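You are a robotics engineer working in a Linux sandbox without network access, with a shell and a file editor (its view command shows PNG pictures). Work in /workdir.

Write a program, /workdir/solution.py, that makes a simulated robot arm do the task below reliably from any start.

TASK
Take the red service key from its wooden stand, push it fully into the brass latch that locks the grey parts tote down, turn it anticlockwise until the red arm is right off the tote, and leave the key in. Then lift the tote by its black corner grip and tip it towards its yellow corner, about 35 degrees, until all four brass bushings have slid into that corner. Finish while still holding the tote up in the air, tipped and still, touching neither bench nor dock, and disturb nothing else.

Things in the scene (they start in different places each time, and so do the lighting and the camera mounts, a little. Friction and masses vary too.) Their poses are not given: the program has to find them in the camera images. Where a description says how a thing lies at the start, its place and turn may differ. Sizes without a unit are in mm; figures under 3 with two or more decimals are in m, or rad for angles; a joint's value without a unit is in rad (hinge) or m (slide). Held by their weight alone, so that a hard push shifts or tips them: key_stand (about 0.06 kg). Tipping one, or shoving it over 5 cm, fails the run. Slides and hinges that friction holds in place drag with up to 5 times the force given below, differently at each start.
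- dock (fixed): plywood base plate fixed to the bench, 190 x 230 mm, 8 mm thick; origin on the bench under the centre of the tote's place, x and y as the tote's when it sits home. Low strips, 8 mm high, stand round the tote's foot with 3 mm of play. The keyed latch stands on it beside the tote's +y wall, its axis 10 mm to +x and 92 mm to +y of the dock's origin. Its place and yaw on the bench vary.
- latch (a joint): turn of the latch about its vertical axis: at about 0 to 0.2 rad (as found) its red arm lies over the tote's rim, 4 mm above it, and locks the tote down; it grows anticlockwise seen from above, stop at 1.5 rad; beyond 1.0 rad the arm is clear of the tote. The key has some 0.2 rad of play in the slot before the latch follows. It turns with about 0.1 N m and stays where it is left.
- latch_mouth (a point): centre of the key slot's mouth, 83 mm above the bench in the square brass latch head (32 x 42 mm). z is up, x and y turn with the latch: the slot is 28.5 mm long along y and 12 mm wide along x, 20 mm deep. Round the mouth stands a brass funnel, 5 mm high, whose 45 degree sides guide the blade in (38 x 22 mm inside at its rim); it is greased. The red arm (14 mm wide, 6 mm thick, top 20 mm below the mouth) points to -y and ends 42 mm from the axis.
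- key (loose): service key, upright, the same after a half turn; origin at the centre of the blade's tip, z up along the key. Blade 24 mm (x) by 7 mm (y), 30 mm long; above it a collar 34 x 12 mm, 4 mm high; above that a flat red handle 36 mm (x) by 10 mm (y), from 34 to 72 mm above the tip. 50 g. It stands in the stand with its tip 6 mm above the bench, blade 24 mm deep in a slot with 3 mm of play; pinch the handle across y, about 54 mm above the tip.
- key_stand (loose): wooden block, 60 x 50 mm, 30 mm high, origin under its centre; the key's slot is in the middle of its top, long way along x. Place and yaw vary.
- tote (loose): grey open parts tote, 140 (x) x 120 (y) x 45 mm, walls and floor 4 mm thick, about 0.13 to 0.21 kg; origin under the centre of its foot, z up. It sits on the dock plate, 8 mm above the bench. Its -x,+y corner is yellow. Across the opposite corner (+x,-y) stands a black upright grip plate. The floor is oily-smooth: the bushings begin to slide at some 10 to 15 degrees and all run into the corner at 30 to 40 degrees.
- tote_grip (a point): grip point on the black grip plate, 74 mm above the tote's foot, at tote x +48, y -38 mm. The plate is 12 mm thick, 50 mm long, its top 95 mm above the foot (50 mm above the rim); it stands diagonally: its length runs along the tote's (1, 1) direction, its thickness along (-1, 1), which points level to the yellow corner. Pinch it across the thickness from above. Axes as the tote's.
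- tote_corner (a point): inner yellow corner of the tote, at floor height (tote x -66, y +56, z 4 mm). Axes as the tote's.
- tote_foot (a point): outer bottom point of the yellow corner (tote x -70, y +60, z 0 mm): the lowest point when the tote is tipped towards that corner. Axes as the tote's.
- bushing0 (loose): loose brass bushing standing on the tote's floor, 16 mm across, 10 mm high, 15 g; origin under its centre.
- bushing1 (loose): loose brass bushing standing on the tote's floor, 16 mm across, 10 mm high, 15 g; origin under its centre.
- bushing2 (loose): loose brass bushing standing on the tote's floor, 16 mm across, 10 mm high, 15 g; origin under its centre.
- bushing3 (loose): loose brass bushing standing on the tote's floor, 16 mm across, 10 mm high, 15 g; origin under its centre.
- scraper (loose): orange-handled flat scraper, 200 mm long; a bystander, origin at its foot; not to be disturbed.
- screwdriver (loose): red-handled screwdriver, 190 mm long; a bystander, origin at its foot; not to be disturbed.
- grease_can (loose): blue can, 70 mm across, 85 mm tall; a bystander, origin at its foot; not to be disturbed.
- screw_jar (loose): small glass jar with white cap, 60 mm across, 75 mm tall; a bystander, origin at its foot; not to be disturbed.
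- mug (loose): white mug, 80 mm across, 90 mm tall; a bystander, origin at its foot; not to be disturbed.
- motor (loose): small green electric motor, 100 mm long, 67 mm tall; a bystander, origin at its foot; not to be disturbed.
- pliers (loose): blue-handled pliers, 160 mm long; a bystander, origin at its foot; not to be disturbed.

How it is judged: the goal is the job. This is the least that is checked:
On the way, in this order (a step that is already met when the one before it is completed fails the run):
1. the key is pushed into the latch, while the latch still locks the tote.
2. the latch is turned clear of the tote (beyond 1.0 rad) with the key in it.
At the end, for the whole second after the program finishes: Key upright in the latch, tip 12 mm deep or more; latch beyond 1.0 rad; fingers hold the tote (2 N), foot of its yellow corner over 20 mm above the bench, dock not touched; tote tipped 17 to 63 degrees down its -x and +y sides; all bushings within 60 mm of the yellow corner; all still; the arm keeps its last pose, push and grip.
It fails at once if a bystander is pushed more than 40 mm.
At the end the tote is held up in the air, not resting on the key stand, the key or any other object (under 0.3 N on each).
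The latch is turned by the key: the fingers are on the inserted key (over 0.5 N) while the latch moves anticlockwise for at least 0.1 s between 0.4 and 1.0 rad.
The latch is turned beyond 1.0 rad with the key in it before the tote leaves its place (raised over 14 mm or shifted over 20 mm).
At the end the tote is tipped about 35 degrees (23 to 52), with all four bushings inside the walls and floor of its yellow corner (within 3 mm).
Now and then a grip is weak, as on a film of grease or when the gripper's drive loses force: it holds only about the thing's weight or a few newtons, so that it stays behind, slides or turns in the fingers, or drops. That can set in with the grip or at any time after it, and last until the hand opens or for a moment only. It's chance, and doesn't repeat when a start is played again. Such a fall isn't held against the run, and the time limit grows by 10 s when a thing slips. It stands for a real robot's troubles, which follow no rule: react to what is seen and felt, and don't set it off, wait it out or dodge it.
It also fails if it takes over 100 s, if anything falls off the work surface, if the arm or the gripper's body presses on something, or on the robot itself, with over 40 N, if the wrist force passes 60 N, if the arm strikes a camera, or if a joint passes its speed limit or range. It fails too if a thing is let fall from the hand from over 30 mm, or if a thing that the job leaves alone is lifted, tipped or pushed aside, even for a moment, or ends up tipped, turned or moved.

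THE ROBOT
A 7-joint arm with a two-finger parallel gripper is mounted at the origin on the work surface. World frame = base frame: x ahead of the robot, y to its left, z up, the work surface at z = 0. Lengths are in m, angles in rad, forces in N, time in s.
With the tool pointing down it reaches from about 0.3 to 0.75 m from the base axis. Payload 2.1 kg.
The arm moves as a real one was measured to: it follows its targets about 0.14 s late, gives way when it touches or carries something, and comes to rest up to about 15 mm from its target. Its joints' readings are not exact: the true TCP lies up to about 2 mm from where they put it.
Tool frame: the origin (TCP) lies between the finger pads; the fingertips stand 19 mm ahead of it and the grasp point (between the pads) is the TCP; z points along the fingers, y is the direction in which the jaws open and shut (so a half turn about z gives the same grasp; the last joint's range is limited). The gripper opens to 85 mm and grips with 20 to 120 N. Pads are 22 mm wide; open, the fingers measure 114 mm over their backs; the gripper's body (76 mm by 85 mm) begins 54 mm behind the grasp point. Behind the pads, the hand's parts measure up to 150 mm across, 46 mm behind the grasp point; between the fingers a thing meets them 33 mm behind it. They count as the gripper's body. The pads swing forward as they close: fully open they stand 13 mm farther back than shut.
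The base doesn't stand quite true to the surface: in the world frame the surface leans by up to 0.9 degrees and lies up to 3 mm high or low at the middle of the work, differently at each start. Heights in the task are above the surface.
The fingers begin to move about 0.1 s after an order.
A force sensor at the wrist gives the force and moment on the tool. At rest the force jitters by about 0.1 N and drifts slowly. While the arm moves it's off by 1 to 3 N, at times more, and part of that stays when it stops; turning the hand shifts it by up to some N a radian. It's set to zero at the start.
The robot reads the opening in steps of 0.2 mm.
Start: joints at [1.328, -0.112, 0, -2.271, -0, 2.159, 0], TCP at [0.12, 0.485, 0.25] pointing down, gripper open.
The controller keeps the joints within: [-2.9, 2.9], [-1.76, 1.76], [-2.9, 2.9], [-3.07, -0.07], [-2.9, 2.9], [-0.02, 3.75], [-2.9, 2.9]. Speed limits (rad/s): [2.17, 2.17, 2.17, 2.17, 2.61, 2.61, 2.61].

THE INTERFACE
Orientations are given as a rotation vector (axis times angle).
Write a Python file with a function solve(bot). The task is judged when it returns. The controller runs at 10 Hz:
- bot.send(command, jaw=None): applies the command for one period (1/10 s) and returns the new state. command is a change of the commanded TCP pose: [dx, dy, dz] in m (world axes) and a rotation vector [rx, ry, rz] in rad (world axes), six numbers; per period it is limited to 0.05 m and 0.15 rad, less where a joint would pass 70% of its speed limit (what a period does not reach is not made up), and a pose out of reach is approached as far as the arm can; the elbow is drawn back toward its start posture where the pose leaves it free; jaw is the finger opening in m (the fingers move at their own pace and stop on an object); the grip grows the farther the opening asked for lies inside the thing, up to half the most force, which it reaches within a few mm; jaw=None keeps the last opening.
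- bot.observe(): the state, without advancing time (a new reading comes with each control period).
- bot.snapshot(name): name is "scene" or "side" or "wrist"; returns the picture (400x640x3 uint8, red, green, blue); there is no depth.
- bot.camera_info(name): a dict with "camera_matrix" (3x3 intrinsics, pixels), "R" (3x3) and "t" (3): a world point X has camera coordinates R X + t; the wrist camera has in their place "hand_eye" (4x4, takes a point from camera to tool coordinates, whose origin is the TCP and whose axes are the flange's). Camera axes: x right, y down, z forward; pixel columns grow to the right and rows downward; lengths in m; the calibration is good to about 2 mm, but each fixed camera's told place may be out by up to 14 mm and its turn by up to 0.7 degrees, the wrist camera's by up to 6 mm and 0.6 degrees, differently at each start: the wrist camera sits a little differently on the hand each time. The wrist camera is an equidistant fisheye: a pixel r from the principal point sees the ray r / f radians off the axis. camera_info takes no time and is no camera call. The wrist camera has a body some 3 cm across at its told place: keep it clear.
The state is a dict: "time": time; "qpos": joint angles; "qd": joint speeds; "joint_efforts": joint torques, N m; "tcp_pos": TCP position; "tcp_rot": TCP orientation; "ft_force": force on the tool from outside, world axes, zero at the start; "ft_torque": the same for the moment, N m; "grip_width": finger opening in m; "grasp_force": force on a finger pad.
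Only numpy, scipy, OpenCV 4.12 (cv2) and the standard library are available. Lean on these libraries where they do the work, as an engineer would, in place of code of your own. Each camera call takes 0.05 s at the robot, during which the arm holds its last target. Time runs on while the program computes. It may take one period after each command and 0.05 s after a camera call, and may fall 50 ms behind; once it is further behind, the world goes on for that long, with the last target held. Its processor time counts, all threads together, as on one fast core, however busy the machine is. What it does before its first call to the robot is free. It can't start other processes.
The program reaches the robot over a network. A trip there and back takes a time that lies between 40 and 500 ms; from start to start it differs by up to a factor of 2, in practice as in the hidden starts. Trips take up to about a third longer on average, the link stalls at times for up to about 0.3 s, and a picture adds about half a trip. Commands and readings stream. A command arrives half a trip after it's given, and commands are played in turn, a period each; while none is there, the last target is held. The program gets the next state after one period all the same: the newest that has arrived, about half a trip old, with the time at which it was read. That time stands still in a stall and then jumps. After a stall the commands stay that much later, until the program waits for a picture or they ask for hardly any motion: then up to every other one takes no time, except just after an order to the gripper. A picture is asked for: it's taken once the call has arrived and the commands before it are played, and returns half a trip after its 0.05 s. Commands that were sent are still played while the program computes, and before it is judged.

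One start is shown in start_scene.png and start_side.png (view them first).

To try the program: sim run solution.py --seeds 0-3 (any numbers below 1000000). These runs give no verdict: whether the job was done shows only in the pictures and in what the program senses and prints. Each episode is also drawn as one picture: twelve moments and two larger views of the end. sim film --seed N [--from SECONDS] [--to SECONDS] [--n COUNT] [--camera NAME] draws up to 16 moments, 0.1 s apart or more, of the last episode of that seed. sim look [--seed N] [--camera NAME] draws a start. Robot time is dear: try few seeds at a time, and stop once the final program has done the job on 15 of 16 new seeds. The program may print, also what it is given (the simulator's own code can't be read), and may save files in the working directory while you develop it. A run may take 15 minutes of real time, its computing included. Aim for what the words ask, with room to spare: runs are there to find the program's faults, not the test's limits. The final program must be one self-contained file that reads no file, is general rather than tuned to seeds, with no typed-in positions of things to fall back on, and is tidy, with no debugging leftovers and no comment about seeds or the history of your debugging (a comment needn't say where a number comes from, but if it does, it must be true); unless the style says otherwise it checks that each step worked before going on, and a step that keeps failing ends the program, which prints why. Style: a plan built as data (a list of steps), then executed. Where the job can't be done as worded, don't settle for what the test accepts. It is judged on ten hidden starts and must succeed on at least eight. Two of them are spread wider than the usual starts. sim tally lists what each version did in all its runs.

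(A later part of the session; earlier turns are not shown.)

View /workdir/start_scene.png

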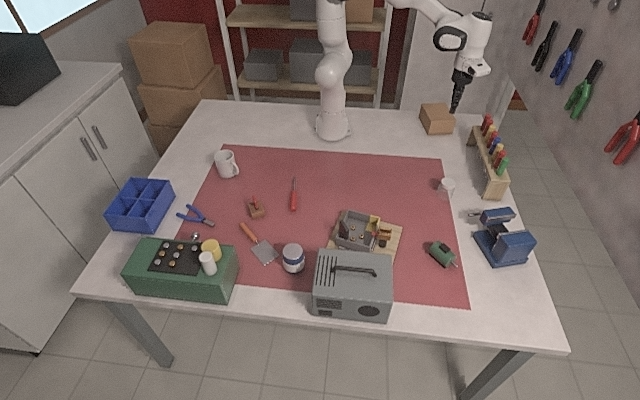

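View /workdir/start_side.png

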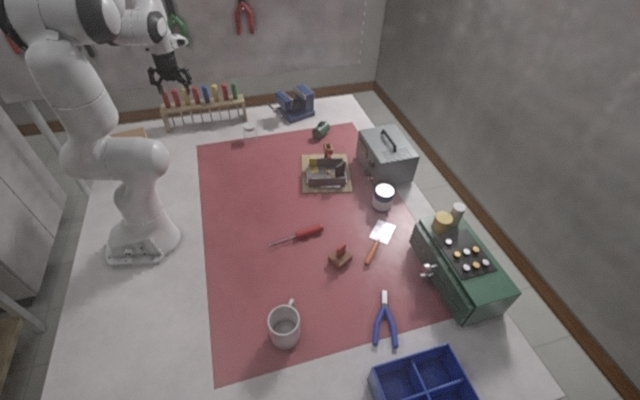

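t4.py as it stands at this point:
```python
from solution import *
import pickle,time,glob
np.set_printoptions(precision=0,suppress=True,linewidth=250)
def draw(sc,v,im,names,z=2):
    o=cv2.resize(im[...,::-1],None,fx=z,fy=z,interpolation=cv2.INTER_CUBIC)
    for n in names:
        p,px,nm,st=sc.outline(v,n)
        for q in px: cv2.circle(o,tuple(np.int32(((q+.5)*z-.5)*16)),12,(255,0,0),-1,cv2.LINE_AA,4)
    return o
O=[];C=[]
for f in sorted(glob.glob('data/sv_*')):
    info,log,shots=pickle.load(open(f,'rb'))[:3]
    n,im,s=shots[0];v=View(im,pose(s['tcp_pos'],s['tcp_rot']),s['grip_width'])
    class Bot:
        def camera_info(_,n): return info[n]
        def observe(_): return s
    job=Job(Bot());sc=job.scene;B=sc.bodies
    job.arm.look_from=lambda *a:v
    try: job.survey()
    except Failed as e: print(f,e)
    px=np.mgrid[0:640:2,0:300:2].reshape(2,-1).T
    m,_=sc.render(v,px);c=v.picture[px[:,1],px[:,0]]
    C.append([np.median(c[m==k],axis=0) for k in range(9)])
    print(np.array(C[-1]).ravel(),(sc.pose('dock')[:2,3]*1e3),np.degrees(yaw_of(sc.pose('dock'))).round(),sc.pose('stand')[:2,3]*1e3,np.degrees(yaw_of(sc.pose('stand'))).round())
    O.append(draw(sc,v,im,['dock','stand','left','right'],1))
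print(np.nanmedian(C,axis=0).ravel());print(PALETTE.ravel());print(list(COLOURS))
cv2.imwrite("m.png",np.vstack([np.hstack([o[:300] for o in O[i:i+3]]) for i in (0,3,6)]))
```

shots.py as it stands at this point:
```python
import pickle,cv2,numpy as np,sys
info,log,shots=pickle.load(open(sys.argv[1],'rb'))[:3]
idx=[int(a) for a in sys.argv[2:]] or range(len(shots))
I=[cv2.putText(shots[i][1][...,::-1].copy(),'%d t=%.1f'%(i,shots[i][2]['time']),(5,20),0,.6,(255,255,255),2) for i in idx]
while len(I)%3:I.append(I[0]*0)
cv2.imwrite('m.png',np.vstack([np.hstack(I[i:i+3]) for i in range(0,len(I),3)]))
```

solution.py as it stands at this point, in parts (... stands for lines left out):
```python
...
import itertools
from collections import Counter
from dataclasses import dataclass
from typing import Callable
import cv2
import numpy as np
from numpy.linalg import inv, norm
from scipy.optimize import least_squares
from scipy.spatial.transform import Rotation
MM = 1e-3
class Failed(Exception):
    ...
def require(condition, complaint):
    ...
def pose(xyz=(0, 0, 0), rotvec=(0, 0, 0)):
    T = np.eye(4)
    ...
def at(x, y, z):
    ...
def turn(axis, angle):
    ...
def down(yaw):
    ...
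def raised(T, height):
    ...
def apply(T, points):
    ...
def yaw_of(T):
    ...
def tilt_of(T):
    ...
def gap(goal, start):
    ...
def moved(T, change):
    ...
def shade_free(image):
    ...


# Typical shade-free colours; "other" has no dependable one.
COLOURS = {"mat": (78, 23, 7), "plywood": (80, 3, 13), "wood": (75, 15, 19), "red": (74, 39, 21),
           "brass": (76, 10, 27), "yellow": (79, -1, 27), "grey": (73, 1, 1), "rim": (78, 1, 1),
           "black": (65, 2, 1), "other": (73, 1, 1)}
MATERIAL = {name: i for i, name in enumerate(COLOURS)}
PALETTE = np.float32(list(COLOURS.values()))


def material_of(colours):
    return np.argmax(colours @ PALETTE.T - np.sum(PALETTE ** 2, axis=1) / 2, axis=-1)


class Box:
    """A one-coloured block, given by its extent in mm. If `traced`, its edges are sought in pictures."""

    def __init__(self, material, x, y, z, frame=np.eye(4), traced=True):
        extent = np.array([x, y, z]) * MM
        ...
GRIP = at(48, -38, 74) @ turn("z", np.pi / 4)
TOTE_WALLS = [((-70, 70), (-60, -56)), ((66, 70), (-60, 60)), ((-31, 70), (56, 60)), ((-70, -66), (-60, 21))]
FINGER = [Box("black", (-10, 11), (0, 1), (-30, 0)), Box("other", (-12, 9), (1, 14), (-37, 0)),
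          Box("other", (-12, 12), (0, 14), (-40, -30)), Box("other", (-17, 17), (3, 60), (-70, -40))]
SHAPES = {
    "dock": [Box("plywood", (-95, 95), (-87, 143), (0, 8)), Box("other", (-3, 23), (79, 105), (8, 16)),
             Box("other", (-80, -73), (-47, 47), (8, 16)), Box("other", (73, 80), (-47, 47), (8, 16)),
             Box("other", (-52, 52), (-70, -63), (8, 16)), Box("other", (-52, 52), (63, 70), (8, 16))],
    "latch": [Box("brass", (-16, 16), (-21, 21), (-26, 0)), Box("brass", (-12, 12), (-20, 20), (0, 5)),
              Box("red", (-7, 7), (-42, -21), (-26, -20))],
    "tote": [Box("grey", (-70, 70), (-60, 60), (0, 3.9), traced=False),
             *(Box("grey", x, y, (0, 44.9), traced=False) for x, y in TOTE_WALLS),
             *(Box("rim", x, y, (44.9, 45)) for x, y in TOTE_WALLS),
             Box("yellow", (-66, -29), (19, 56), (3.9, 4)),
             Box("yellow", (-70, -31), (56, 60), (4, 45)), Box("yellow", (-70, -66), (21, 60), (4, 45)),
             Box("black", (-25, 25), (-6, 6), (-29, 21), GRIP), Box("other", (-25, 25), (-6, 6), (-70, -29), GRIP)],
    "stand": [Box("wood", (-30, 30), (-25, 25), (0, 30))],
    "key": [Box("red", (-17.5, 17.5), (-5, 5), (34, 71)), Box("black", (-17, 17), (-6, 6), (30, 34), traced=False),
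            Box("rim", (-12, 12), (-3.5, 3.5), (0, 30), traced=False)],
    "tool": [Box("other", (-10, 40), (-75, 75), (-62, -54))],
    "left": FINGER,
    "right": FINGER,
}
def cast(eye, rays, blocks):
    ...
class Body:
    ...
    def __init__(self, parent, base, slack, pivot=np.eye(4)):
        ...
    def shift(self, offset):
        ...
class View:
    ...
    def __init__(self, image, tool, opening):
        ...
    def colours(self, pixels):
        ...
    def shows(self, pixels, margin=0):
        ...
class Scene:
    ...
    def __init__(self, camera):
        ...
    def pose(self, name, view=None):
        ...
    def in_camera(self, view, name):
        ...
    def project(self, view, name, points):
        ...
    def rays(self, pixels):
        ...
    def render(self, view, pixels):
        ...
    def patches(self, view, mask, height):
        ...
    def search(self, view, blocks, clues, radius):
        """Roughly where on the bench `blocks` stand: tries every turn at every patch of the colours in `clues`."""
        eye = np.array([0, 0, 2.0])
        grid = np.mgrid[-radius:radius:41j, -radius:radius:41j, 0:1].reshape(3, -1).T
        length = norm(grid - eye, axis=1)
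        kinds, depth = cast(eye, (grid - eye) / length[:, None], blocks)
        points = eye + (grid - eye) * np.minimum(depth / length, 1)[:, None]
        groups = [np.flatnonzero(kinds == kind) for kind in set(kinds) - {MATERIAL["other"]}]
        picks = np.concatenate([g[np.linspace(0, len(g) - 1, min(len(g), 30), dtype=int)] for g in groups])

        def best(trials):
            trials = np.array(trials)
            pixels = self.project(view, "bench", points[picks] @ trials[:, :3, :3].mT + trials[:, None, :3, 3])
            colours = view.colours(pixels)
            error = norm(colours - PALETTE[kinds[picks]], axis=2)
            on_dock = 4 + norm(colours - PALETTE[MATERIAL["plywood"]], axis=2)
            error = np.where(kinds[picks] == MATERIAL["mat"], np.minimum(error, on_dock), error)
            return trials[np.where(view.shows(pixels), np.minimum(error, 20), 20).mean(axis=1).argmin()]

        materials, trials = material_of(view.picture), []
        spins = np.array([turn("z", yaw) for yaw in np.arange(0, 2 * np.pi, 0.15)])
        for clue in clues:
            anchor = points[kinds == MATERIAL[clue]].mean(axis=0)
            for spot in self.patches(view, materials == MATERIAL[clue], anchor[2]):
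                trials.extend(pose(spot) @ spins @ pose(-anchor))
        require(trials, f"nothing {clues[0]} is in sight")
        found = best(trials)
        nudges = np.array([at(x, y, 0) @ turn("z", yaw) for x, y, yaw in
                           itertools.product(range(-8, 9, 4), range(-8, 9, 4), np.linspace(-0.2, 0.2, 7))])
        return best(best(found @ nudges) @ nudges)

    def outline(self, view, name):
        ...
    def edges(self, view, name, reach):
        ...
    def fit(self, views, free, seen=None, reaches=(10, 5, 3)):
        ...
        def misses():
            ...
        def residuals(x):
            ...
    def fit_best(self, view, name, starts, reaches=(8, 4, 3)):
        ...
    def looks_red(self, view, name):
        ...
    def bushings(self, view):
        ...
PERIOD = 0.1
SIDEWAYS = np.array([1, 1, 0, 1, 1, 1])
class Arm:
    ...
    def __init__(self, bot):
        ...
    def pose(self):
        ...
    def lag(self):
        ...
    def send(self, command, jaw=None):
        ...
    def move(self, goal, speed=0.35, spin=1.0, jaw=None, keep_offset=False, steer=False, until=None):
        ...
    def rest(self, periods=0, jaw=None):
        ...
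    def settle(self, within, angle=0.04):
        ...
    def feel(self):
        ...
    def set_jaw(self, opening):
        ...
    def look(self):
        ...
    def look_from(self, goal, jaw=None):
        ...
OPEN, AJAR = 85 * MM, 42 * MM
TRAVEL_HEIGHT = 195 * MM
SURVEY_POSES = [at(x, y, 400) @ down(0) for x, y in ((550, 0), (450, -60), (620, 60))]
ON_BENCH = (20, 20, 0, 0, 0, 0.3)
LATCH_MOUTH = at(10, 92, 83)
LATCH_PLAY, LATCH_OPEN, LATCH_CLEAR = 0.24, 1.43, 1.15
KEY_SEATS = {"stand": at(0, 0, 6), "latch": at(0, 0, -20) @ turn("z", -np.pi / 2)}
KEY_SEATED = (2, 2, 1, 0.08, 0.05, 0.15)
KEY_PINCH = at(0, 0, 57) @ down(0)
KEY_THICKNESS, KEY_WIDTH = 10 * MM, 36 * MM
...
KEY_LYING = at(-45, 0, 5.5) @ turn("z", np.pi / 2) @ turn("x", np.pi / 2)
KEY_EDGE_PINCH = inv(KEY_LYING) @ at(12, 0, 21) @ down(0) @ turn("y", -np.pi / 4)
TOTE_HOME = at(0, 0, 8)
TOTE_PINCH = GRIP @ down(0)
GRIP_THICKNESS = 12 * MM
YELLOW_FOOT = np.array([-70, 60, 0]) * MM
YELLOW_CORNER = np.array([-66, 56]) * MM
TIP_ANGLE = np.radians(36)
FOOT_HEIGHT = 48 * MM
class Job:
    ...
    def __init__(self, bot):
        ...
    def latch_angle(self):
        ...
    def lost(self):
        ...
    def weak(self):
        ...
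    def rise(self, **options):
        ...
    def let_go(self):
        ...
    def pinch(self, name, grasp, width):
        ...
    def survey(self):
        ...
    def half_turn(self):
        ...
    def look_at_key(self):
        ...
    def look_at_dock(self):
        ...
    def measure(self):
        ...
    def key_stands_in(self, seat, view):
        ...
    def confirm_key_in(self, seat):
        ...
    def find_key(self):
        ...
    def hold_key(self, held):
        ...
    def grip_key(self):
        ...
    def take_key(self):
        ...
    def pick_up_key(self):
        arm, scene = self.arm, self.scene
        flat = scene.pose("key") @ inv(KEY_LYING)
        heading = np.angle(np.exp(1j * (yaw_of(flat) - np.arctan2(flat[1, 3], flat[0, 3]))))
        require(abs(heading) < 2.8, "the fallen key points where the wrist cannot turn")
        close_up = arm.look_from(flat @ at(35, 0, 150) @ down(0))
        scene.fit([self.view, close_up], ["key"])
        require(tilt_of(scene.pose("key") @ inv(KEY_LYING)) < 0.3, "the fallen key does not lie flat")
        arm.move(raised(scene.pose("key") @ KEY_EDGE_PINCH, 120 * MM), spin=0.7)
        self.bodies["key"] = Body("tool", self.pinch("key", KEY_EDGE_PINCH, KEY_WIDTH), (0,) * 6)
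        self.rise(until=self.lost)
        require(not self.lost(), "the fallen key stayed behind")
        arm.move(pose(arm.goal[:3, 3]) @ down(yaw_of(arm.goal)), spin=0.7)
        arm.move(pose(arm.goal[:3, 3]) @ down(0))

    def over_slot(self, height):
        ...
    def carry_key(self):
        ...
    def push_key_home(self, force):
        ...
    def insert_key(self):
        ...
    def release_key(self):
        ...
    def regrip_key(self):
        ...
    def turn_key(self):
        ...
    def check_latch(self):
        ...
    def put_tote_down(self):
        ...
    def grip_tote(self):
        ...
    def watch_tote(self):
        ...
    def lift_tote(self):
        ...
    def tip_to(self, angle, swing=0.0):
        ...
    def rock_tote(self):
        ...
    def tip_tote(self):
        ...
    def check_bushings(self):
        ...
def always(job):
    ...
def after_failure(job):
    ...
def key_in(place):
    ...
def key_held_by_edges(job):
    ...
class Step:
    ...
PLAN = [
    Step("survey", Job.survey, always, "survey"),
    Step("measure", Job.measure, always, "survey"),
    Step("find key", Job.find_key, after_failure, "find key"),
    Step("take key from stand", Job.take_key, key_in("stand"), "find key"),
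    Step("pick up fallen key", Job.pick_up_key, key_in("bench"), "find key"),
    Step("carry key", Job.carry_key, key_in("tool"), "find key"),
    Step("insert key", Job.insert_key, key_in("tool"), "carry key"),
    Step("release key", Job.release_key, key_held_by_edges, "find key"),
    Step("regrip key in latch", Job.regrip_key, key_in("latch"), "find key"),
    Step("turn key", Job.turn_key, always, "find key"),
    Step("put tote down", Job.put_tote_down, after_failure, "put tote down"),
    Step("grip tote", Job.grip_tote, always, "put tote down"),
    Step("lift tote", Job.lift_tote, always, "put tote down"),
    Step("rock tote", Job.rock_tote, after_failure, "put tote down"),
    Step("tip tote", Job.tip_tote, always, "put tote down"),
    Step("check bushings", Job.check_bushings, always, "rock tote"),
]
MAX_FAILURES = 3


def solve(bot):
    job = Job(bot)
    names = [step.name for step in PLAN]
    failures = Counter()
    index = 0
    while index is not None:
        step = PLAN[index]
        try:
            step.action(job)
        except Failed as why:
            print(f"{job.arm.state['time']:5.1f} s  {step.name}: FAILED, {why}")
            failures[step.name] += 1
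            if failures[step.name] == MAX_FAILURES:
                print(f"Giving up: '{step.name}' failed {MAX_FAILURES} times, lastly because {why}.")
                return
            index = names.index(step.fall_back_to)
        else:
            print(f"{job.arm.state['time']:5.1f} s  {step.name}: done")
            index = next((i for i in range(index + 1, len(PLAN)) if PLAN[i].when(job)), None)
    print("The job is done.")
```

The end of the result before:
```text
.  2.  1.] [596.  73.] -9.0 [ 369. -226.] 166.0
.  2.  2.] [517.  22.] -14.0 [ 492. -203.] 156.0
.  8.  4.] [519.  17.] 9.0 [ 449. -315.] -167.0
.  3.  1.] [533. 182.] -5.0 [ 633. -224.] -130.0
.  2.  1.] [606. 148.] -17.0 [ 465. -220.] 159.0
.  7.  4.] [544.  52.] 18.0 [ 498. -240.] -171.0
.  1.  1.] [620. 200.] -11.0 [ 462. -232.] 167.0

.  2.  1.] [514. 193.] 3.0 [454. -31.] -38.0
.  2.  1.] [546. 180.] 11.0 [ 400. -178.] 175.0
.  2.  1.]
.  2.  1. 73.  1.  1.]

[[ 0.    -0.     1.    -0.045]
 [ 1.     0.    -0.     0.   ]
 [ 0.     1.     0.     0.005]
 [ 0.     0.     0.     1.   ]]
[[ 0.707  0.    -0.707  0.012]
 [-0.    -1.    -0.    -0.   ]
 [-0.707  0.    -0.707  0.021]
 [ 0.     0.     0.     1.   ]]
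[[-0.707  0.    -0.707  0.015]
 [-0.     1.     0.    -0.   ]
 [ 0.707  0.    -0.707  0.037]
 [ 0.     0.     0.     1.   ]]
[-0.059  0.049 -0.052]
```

```bash
cd /workdir; python3 - <<'E'
s=open('solution.py').read()
old=s[s.index("            colours = view.colours(pixels)\n            error"):s.index("        materials, trials =")]
s=s.replace(old,'''            seen = cv2.remap(materials, np.float32(pixels), None, cv2.INTER_NEAREST, borderValue=MATERIAL["other"])
            return trials[LIKENESS[kinds[picks], seen].sum(axis=1).argmax()]

''')
s=s.replace('''        materials, trials = material_of(view.picture), []
''','''        trials = []
''').replace('''
        def best(trials):''','''        materials = np.uint8(material_of(view.picture))

        def best(trials):''')
s=s.replace('''PALETTE = np.float32(list(COLOURS.values()))
''','''PALETTE = np.float32(list(COLOURS.values()))
# How well a material seen (column) bears out the one expected (row). The dock's plywood may stand in for the mat.
LIKENESS = np.exp(-norm(PALETTE[:, None] - PALETTE, axis=2) ** 2 / 100)
LIKENESS[MATERIAL["mat"], MATERIAL["plywood"]] = 0.6
LIKENESS[:, MATERIAL["other"]] = 0
''')
s=s.replace('''        self.bodies["key"] = Body("tool", self.pinch("key", KEY_EDGE_PINCH, KEY_WIDTH), (0,) * 6)
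''','''        # The half turn has the hand lean towards the robot's base when the key stands over the latch.
        self.bodies["key"] = Body("tool", self.pinch("key", KEY_EDGE_PINCH, KEY_WIDTH) @ turn("z", np.pi), (0,) * 6)
''')
s=s.replace('''            if failures[step.name] == MAX_FAILURES:
                print(f"Giving up: '{step.name}' failed {MAX_FAILURES} times, lastly because {why}.")
''','''            if failures[step.name] == MAX_FAILURES or job.arm.state["time"] > LAST_RETRY_TIME:
                print(f"Giving up at '{step.name}' with no tries or no time left: {why}.")
''').replace("MAX_FAILURES = 3\n","MAX_FAILURES = 3\nLAST_RETRY_TIME = 86\n")
open('solution.py','w').write(s)
E
python3 t4.py | cut -c100-; cat solution.py wrap.py > dev.py; sim run dev.py --seeds 1-4
```

```text
.  2.  1.] [596.  73.] -9.0 [ 368. -227.] 166.0
.  2.  2.] [517.  22.] -14.0 [ 492. -203.] 157.0
.  8.  4.] [519.  17.] 9.0 [ 449. -315.] -167.0
.  3.  1.] [533. 182.] -5.0 [ 633. -224.] -130.0

.  2.  1.] [607. 149.] -17.0 [ 464. -219.] -151.0
.  7.  4.] [544.  51.] 18.0 [ 498. -240.] -171.0
.  1.  1.] [621. 200.] -11.0 [ 462. -233.] -16.0
.  2.  1.] [514. 193.] 3.0 [ 442. -209.] -167.0
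.  2.  1.] [546. 180.] 11.0 [ 400. -178.] 176.0
.  2.  1.]
.  2.  1. 73.  1.  1.]

seed 1: ran (88.49 s, 1.23 s of it while the program computed)
  peaks (forces smoothed over 0.04 s; joint_speed as a share of its limit): {'wrist_N': 15.05, 'joint_speed': 0.57}
  printed:
       fit {'dock': 1.0, 'stand': 0.99, 'left': 0.5, 'right': 0.0} dock[4.4 6.4 0.  0.  0.  1.5] stand[ 0.5 -0.9  0.   0.   0.  11.1] camera[ 4.4 -1.1  1.   0.1  0.3 -0. ]
      4.4 s  survey: done
       fit {'dock': 0.93, 'latch': 0.77, 'tote': 0.74, 'stand': 0.97, 'key': 0.67, 'left': 0.75, 'right': 0.12} dock[1.4 4.3 0.  0.  0.  2. ] latch[ 0.5 -0.6  0.   0.   0.  -7.9] tote[-0.3 -0.3  0.   0.   0.   0.2] stand[ 1.4  3.2  0.   0.   0.  10.9] key[ 0.9  0.3  0.   0.7 -0.  -6.5] camera[ 4.4 -1.8  2.4  0.4 -0.1 -0.8] bench[ 0.   0.  -3.4  0.   0.9  0. ]
       red key 0.96 latch 0.02
     11.5 s  measure: done
     17.4 s  take key from stand: done
     21.7 s  carry key: done
     25.8 s  insert key: done
       fit {'tote': 0.72} tote[ 1.2 -1.3  0.   0.   0.  -0.3]
       fit {'key': 0.53} key[ 2.4  0.4 -0.4  1.5 -2.   6.4]
       red key 0.65 latch 1.41
     34.0 s  turn key: done
     38.6 s  grip tote: done
       fit {'tote': 0.6} tote[-0.2 -0.1  0.2 -0.2  0.6 -0.7]
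     41.2 s  lift tote: done
       fit {'tote': 0.46} tote[ -2.4  -1.1 -10.2  -4.9   0.2  -0.2]
     46.3 s  tip tote: FAILED, the tote slid in the fingers
     54.4 s  put tote down: done
     59.1 s  grip tote: done
       fit {'tote': 0.59} tote[-1.4 -0.1 -1.8 -0.3  2.8 -0.8]
     61.7 s  lift tote: done
       fit {'tote': 0.47} tote[ -3.9  -1.6 -11.6  -5.1   3.   -0.1]
     66.7 s  tip tote: FAILED, the tote slid in the fingers
     74.9 s  put tote down: done
     79.3 s  grip tote: done
       fit {'tote': 0.58} tote[-1.4 -0.1 -0.8 -0.2  4.2 -1. ]
     81.7 s  lift tote: done
       fit {'tote': 0.45} tote[ -3.5  -1.1 -11.9  -5.4   3.5  -0.4]
     87.0 s  tip tote: FAILED, the tote slid in the fingers
    Giving up at 'tip tote' with no tries or no time left: the tote slid in the fingers.
    data/r_5749_781.pkl
seed 2: ran (48.59 s, 0.66 s of it while the program computed)
  peaks (forces smoothed over 0.04 s; joint_speed as a share of its limit): {'wrist_N': 14.02, 'joint_speed': 0.6}
  printed:
       fit {'dock': 1.0, 'stand': 0.78, 'left': 0.62, 'right': 0.25} dock[ 0.7 -2.2  0.   0.   0.   0.8] stand[  5.9  12.6   0.    0.    0.  -62.3] camera[-0.4 -1.5 -0.1  0.1 -0.2 -0. ]
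      4.4 s  survey: done
       fit {'dock': 0.92, 'latch': 0.89, 'tote': 0.6, 'stand': 0.99, 'key': 0.66, 'left': 0.81, 'right': 0.65} dock[-2.3 -6.5  0.   0.   0.   2. ] latch[ 0.8 -0.8  0.   0.   0.   8.3] tote[ 0.2 -0.1  0.   0.   0.  -0.4] stand[  9.2  20.4   0.    0.    0.  -74. ] key[ 0.4  0.1  0.   0.3  0.2 -8.5] camera[-0.1 -2.  -0.2  0.5 -0.7 -1.5] bench[ 0.   0.  -3.1  0.9  0.1  0. ]
       red key 0.91 latch 0.18
     12.1 s  measure: done
     17.9 s  take key from stand: done
     21.9 s  carry key: done
     26.1 s  insert key: done
       fit {'tote': 0.76} tote[ 3.  -0.1  0.   0.   0.  -0. ]
       fit {'key': 0.68} key[ 1.5  1.7 -0.4  1.2 -1.1  6.4]
       red key 0.96 latch 1.41
     33.8 s  turn key: done
     39.9 s  grip tote: done
       fit {'tote': 0.6} tote[ 1.1  0.5 -0.7  0.2 -0.2 -1. ]
     42.4 s  lift tote: done
       fit {'tote': 0.53} tote[ 1.   0.2 -0.   0.2  0.1 -0.9]
    tote tipped 36 degrees, its foot 47 mm above the bench
     47.2 s  tip tote: done
    bushings at [11. 25. 25. 41.] mm from the yellow corner
     47.2 s  check bushings: done
    The job is done.
    data/r_5324_427.pkl
seed 3: ran (45.2 s, 0.7 s of it while the program computed)
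  peaks (forces smoothed over 0.04 s; joint_speed as a share of its limit): {'wrist_N': 13.06, 'joint_speed': 0.62}
  printed:
       fit {'dock': 1.0, 'stand': 0.86, 'left': 0.62, 'right': 0.62} dock[ 4.4  3.1  0.   0.   0.  -2.4] stand[  5.2   1.2   0.    0.    0.  -59.6] camera[-0.2  1.2  3.   0.1  0.4  0.1]
      4.3 s  survey: done
       fit {'dock': 0.89, 'latch': 0.8, 'tote': 0.68, 'stand': 0.93, 'key': 0.77, 'left': 0.77, 'right': 0.73} dock[ 0.6 -0.3  0.   0.   0.  -2.1] latch[-0.3 -0.9  0.   0.   0.  -5.3] tote[-1.  -0.   0.   0.   0.   0.7] stand[  8.6   4.7   0.    0.    0.  -61. ] key[ 0.4 -0.2  0.   0.4 -0.1 -2.2] camera[-0.4  1.5  4.1  0.5 -0.  -0.9] bench[ 0.   0.  -4.5 -0.  -0.3  0. ]
       red key 0.87 latch 0.05
     11.4 s  measure: done
     17.8 s  take key from stand: done
     22.2 s  carry key: done
     25.9 s  insert key: done
       fit {'tote': 0.79} tote[ 1.6 -0.   0.   0.   0.  -0.1]
       fit {'key': 0.62} key[ 2.   1.5 -0.5  0.9 -0.1  7.6]
       red key 0.96 latch 1.45
     33.1 s  turn key: done
     37.0 s  grip tote: done
       fit {'tote': 0.64} tote[ 0.5  0.9  0.   0.3  0.  -0.8]
     39.3 s  lift tote: done
       fit {'tote': 0.56} tote[-0.3 -0.3  0.7 -0.3  1.6 -0.7]
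    tote tipped 36 degrees, its foot 46 mm above the bench
     43.8 s  tip tote: done
    bushings at [11. 25. 25. 41.] mm from the yellow corner
     43.8 s  check bushings: done
    The job is done.
    data/r_8360_402.pkl
seed 4: ran (88.92 s, 1.15 s of it while the program computed)
  peaks (forces smoothed over 0.04 s; joint_speed as a share of its limit): {'wrist_N': 4.33, 'joint_speed': 0.41}
  printed:
       fit {'dock': 1.0, 'stand': 0.66, 'left': 0.5, 'right': 0.38} dock[ 2.4  0.7  0.   0.   0.  -0.7] stand[ 2.3 16.4  0.   0.   0.  32.2] camera[ 0.5  3.1 -0.8 -0.2  0.  -0. ]
      4.6 s  survey: done
       fit {'dock': 0.99, 'latch': 0.73, 'tote': 0.73, 'stand': 0.46, 'key': 0.2, 'left': 0.6, 'right': 0.48} dock[-1.2 -0.9  0.   0.   0.  -1.3] latch[ 0.9 -1.4  0.   0.   0.   8.9] tote[ 0.3  0.   0.   0.   0.  -0.1] stand[ 8.  13.9  0.   0.   0.  32.6] key[ 0.2  1.1  0.  -0.3  0.   0.5] camera[ 0.9  4.3 -0.6  0.8 -0.2  0.4] bench[ 0.   0.  -0.8 -0.6  0.6  0. ]
       red key 0.57 latch 0.19
     12.6 s  measure: done
     17.2 s  take key from stand: FAILED, the grip on the key is empty or weak
       fit {'key': 0.0, 'stand': 0.24} key[0. 0. 0. 0. 0. 0.] stand[10.5 15.6  0.   0.   0.  34.1]
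       red key 0.58 latch 0.19
     20.8 s  find key: done
     25.1 s  take key from stand: FAILED, the grip on the key is empty or weak
       fit {'key': 0.12, 'stand': 0.32} key[-0.5  0.2 -0.  -0.4 -1.1  4.6] stand[16.9 19.2  0.   0.   0.  25.8]
       red key 0.44 latch 0.19
       fit {'key': 0.33, 'stand': 0.57} key[ 1.   1.   0.2 -7.6  1.4 -1.7] stand[ 9.5 17.9  0.   0.   0.  40.5]
       red key 0.62 latch 0.19
       fit {'key': 0.1, 'stand': 0.55} key[ 2.7 -0.1  0.1  0.6  6.3  3. ] stand[ 9.  21.2  0.   0.   0.  56.4]
       red key 0.37 latch 0.19
       fit {'key': 0.0} key[0. 0. 0. 0. 0. 0.]
       red key 0.0 latch 0.19
       fit {'key': 0.55} key[ 2.8  1.6 -0.7 -0.5 62.6 -2.3]
       red key 0.65 latch 0.19
     37.9 s  find key: done
     37.9 s  pick up fallen key: FAILED, the fallen key points where the wrist cannot turn
       fit {'key': 0.09, 'stand': 0.56} key[ 2.9  0.   0.1 -0.3  6.8 -1.5] stand[ 8.8 21.3  0.   0.   0.  59.8]
       red key 0.37 latch 0.19
       fit {'key': 0.28, 'stand': 0.64} key[ 1.   0.4  0.1 -6.1  2.  -8.7] stand[ 8.1 16.6  0.   0.   0.  43.8]
       red key 0.68 latch 0.19
       fit {'key': 0.08, 'stand': 0.59} key[ 2.9  0.   0.1 -0.2  6.8  0.8] stand[ 8.5 20.9  0.   0.   0.  58.9]
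       red key 0.4 latch 0.19
       fit {'key': 0.0} key[0. 0. 0. 0. 0. 0.]
       red key 0.0 latch 0.19
       fit {'key': 0.51} key[ 9.4 -2.   1.2  0.6 13.2 -0.1]
       red key 0.11 latch 0.19
     50.3 s  find key: FAILED, the key is not to be seen
       fit {'key': 0.26, 'stand': 0.59} key[  2.4   1.6   0.1  -8.2   6.2 -11.1] stand[ 9.  21.2  0.   0.   0.  59.3]
       red key 0.4 latch 0.19
       fit {'key': 0.37, 'stand': 0.55} key[ 1.4  1.1  0.2 -9.6  3.7 -3.5] stand[ 8.9 17.9  0.   0.   0.  41.7]
       red key 0.58 latch 0.19
       fit {'key': 0.07, 'stand': 0.59} key[ 3.  -0.   0.1  0.1  7.  -0.1] stand[ 8.4 21.   0.   0.   0.  58.5]
       red key 0.37 latch 0.19
       fit {'key': 0.0} key[0. 0. 0. 0. 0. 0.]
       red key 0.0 latch 0.19
       fit {'key': 0.49} key[ 6.5 -1.6 -5.6  0.6 16.3 -0.1]
       red key 0.15 latch 0.19
     62.6 s  find key: FAILED, the key is not to be seen
       fit {'key': 0.09, 'stand': 0.59} key[ 2.8  0.   0.1 -0.   6.6  2.8] stand[ 8.9 21.   0.   0.   0.  59.6]
       red key 0.4 latch 0.19
       fit {'key': 0.28, 'stand': 0.6} key[ 1.3  0.9  0.2 -7.9  2.5 -1.5] stand[ 8.5 17.3  0.   0.   0.  46.3]
       red key 0.64 latch 0.19
       fit {'key': 0.07, 'stand': 0.59} key[ 2.9  0.   0.1 -0.2  6.7  0.5] stand[ 8.6 21.1  0.   0.   0.  60.2]
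       red key 0.4 latch 0.19
       fit {'key': 0.0} key[0. 0. 0. 0. 0. 0.]
       red key 0.0 latch 0.19
       fit {'key': 0.56} key[-0.6  1.3 -3.  -0.4 40.8 -2.4]
       red key 0.72 latch 0.19
     74.8 s  find key: done
     74.8 s  pick up fallen key: FAILED, the fallen key points where the wrist cannot turn
       fit {'key': 0.09, 'stand': 0.58} key[ 2.9  0.   0.1 -0.2  6.8  0.3] stand[ 8.7 21.1  0.   0.   0.  59.4]
       red key 0.4 latch 0.19
       fit {'key': 0.25, 'stand': 0.62} key[ 1.5  0.3  0.2 -7.3  2.2 -5.9] stand[ 7.9 16.6  0.   0.   0.  44.8]
       red key 0.66 latch 0.19
       fit {'key': 0.1, 'stand': 0.59} key[ 2.8 -0.   0.1 -0.   6.6 -0.3] stand[ 8.5 21.   0.   0.   0.  59.4]
       red key 0.4 latch 0.19
       fit {'key': 0.0} key[0. 0. 0. 0. 0. 0.]
       red key 0.0 latch 0.19
       fit {'key': 0.56} key[ 1.5  1.2 -5.  -0.3 47.7 -2.1]
       red key 0.73 latch 0.19
     87.3 s  find key: done
     87.3 s  pick up fallen key: FAILED, the fallen key points where the wrist cannot turn
    Giving up at 'pick up fallen key' with no tries or no time left: the fallen key points where the wrist cannot turn.
    data/r_7105_737.pkl
seed 1 drawn, picture: /workdir/pics/film_20_1.png
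seed 2 drawn, picture: /workdir/pics/film_20_2.png
seed 3 drawn, picture: /workdir/pics/film_20_3.png
seed 4 drawn, picture: /workdir/pics/film_20_4.png
4 run
```

```bash
cd /workdir; python3 shots.py data/r_7105_737.pkl 0 2 3; cp m.png m2.png;  python3 shots.py data/r_5749_781.pkl 0 1 2 3 4 5 6 7 8
```

View /workdir/m.png

View /workdir/m2.png

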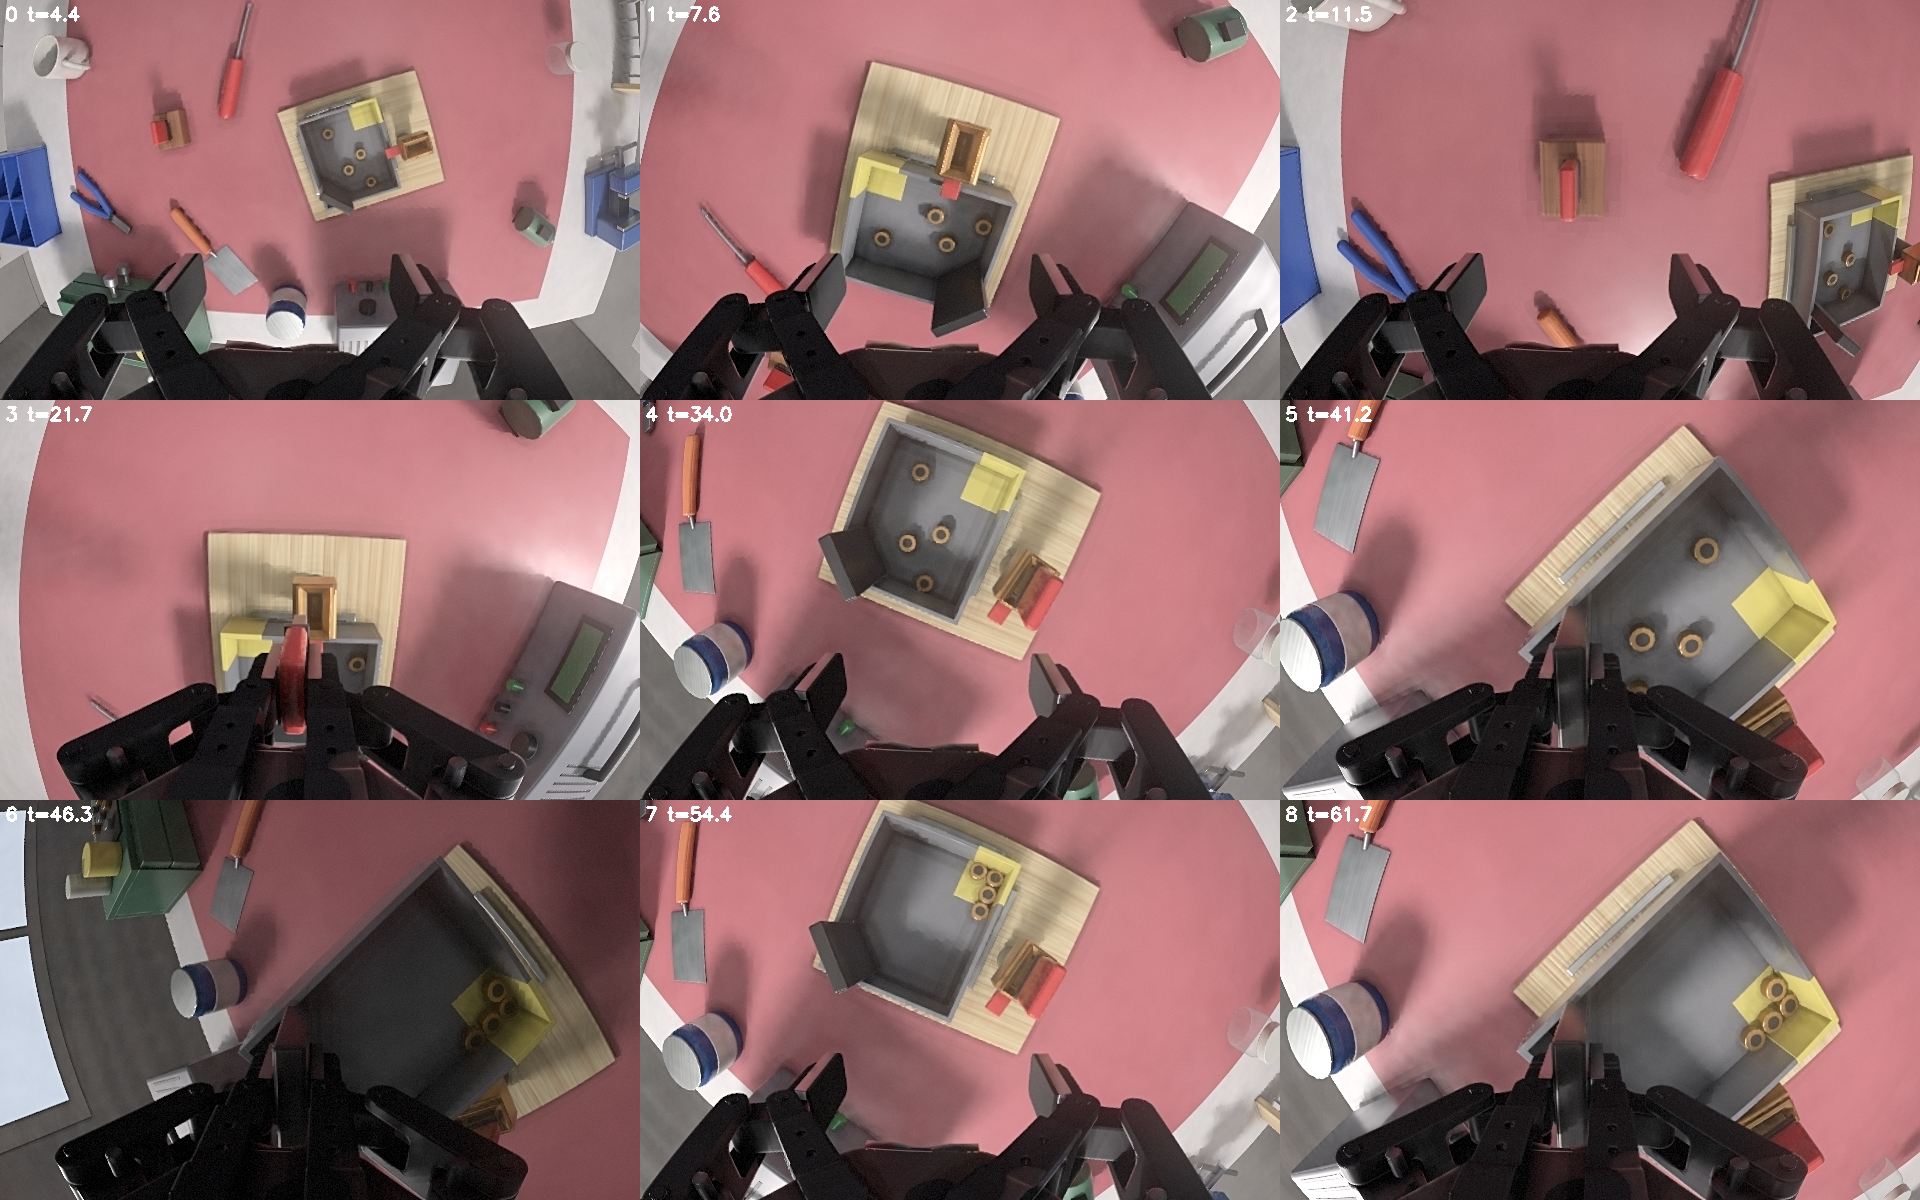

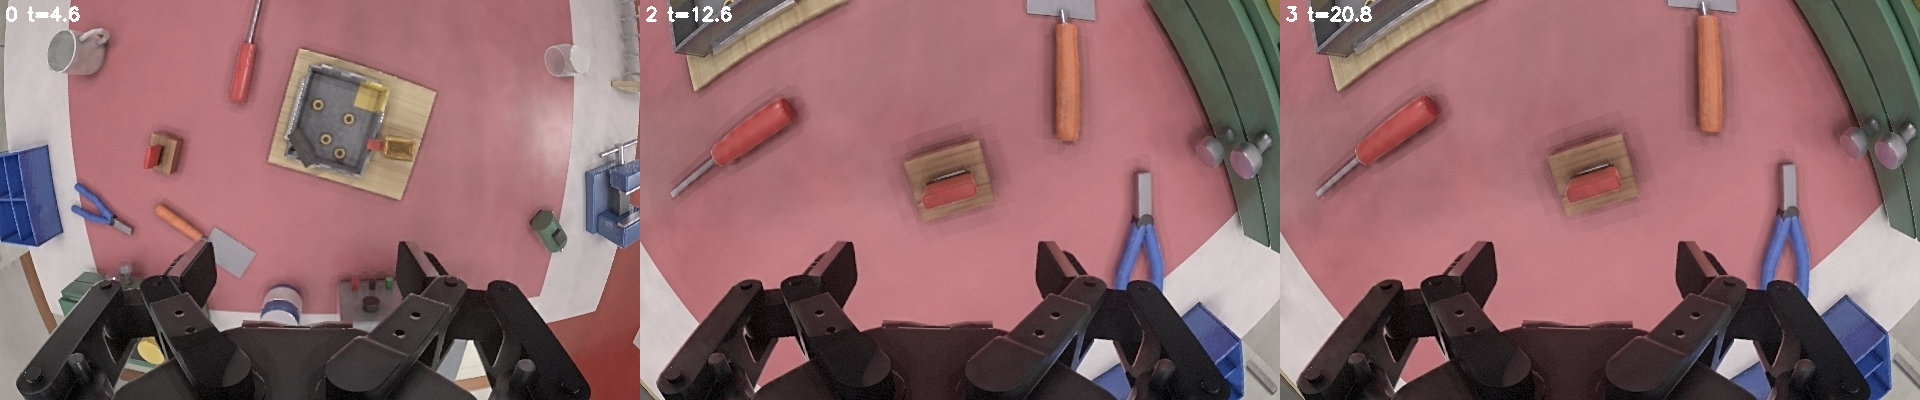

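```bash
cd /workdir; cat > off.py <<'E'
from solution import *
import pickle,time,glob,sys
np.set_printoptions(precision=1,suppress=True,linewidth=250)
U=np.array([1e3,1e3,1e3,100,100,100])
def draw(sc,v,im,names,z=2):
    o=cv2.resize(im[...,::-1],None,fx=z,fy=z,interpolation=cv2.INTER_CUBIC)
    for n in names:
        p,px,nm,st=sc.outline(v,n)
        for q in px: cv2.circle(o,tuple(np.int32(((q+.5)*z-.5)*16)),16,(255,255,0),-1,cv2.LINE_AA,4)
    return o
def load(f,n=3):
    info,log,shots=pickle.load(open(f,'rb'))[:3]
    V=[View(im,pose(s['tcp_pos'],s['tcp_rot']),s['grip_width']) for _,im,s in shots]
    class Bot:
        def camera_info(_,n): return info[n]
        def observe(_): return shots[0][2]
    job=Job(Bot());it=iter(V);job.arm.look_from=lambda *a:next(it)
    try:
        job.survey()
        if len(V)>2:job.measure()
    except Failed as e: print(f,'FAILED',e)
    return job,V,shots
def grid(I,c):
    I=list(I)
    while len(I)%c:I.append(I[0]*0)
    cv2.imwrite('m.png',np.vstack([np.hstack(I[i:i+c]) for i in range(0,len(I),c)]))
E
cat > t5.py <<'E'
from off import *
O=[];P=[]
for f in sorted(glob.glob('data/r_*')):
    job,V,shots=load(f);sc=job.scene
    for k in (0,2):
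        o=draw(sc,V[k],shots[k][1],['left','right'],4)
        y=int(sc.project(V[k],'left',np.zeros((1,3)))[0,1])-30
        O.append(np.hstack([o[y*4:y*4+300,x*4:x*4+240] for x in (170,385)]))
    for v,(n,im,s) in zip(V,shots):
        if s['grasp_force']>20 and s['grip_width']>0.0105 and s['grip_width']<0.014 and tilt_of(v.frames['tool']@down(0))>0.3:
            sc.bodies['tote']=Body('tool',inv(TOTE_PINCH),(3, 1, 8, 0.04, 0.1, 0.02), TOTE_PINCH)
            a=sc.fit([v],['tote'],reaches=(3,3));print(f,a,sc.bodies['tote'].offset*U,sc.bushings(v)*1e3)
            g = np.mgrid[-72:8, -18:62, 14:15][..., 0].transpose(1, 2, 0) * MM
            p=v.colours(sc.project(v,'tote',g))
            P.append(np.hstack([cv2.resize(cv2.normalize(p[...,c],None,0,255,cv2.NORM_MINMAX,cv2.CV_8U),None,fx=4,fy=4) for c in range(3)]))
grid(P,2);import shutil;shutil.copy('m.png','m2.png');grid(O,4)
E
python3 t5.py
```

View /workdir/m.png

View /workdir/m2.png

```text
data/r_5324_427.pkl {'tote': np.float64(0.5224913494809689)} [ 0.5  0.   1.   0.  -0.3 -0.9] [[-58.  32.]
 [-42.  48.]
 [-58.  48.]
 [-26.  48.]]
data/r_5749_781.pkl {'tote': np.float64(0.4646840148698885)} [-0.2  0.2  0.7  0.4  1.  -1.1] [[-42.  48.]
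 [-59.  32.]
 [-58.  49.]
 [-26.  48.]]
data/r_5749_781.pkl {'tote': np.float64(0.4763636363636364)} [-2.4 -1.3 -1.8 -1.2  3.2 -1.2] [[-42.  49.]
 [-59.  32.]
 [-59.  49.]
 [-26.  48.]]
data/r_5749_781.pkl {'tote': np.float64(0.4485294117647059)} [-0.6 -1.2 -2.  -1.4  3.2 -2.1] [[-42.  49.]
 [-59.  32.]
 [-58.  49.]
 [-26.  48.]]
data/r_8360_402.pkl {'tote': np.float64(0.5315985130111525)} [-0.2 -0.4  0.3 -0.6  1.7 -0.6] [[-58.  32.]
 [-42.  48.]
 [-58.  48.]
 [-26.  48.]]
```

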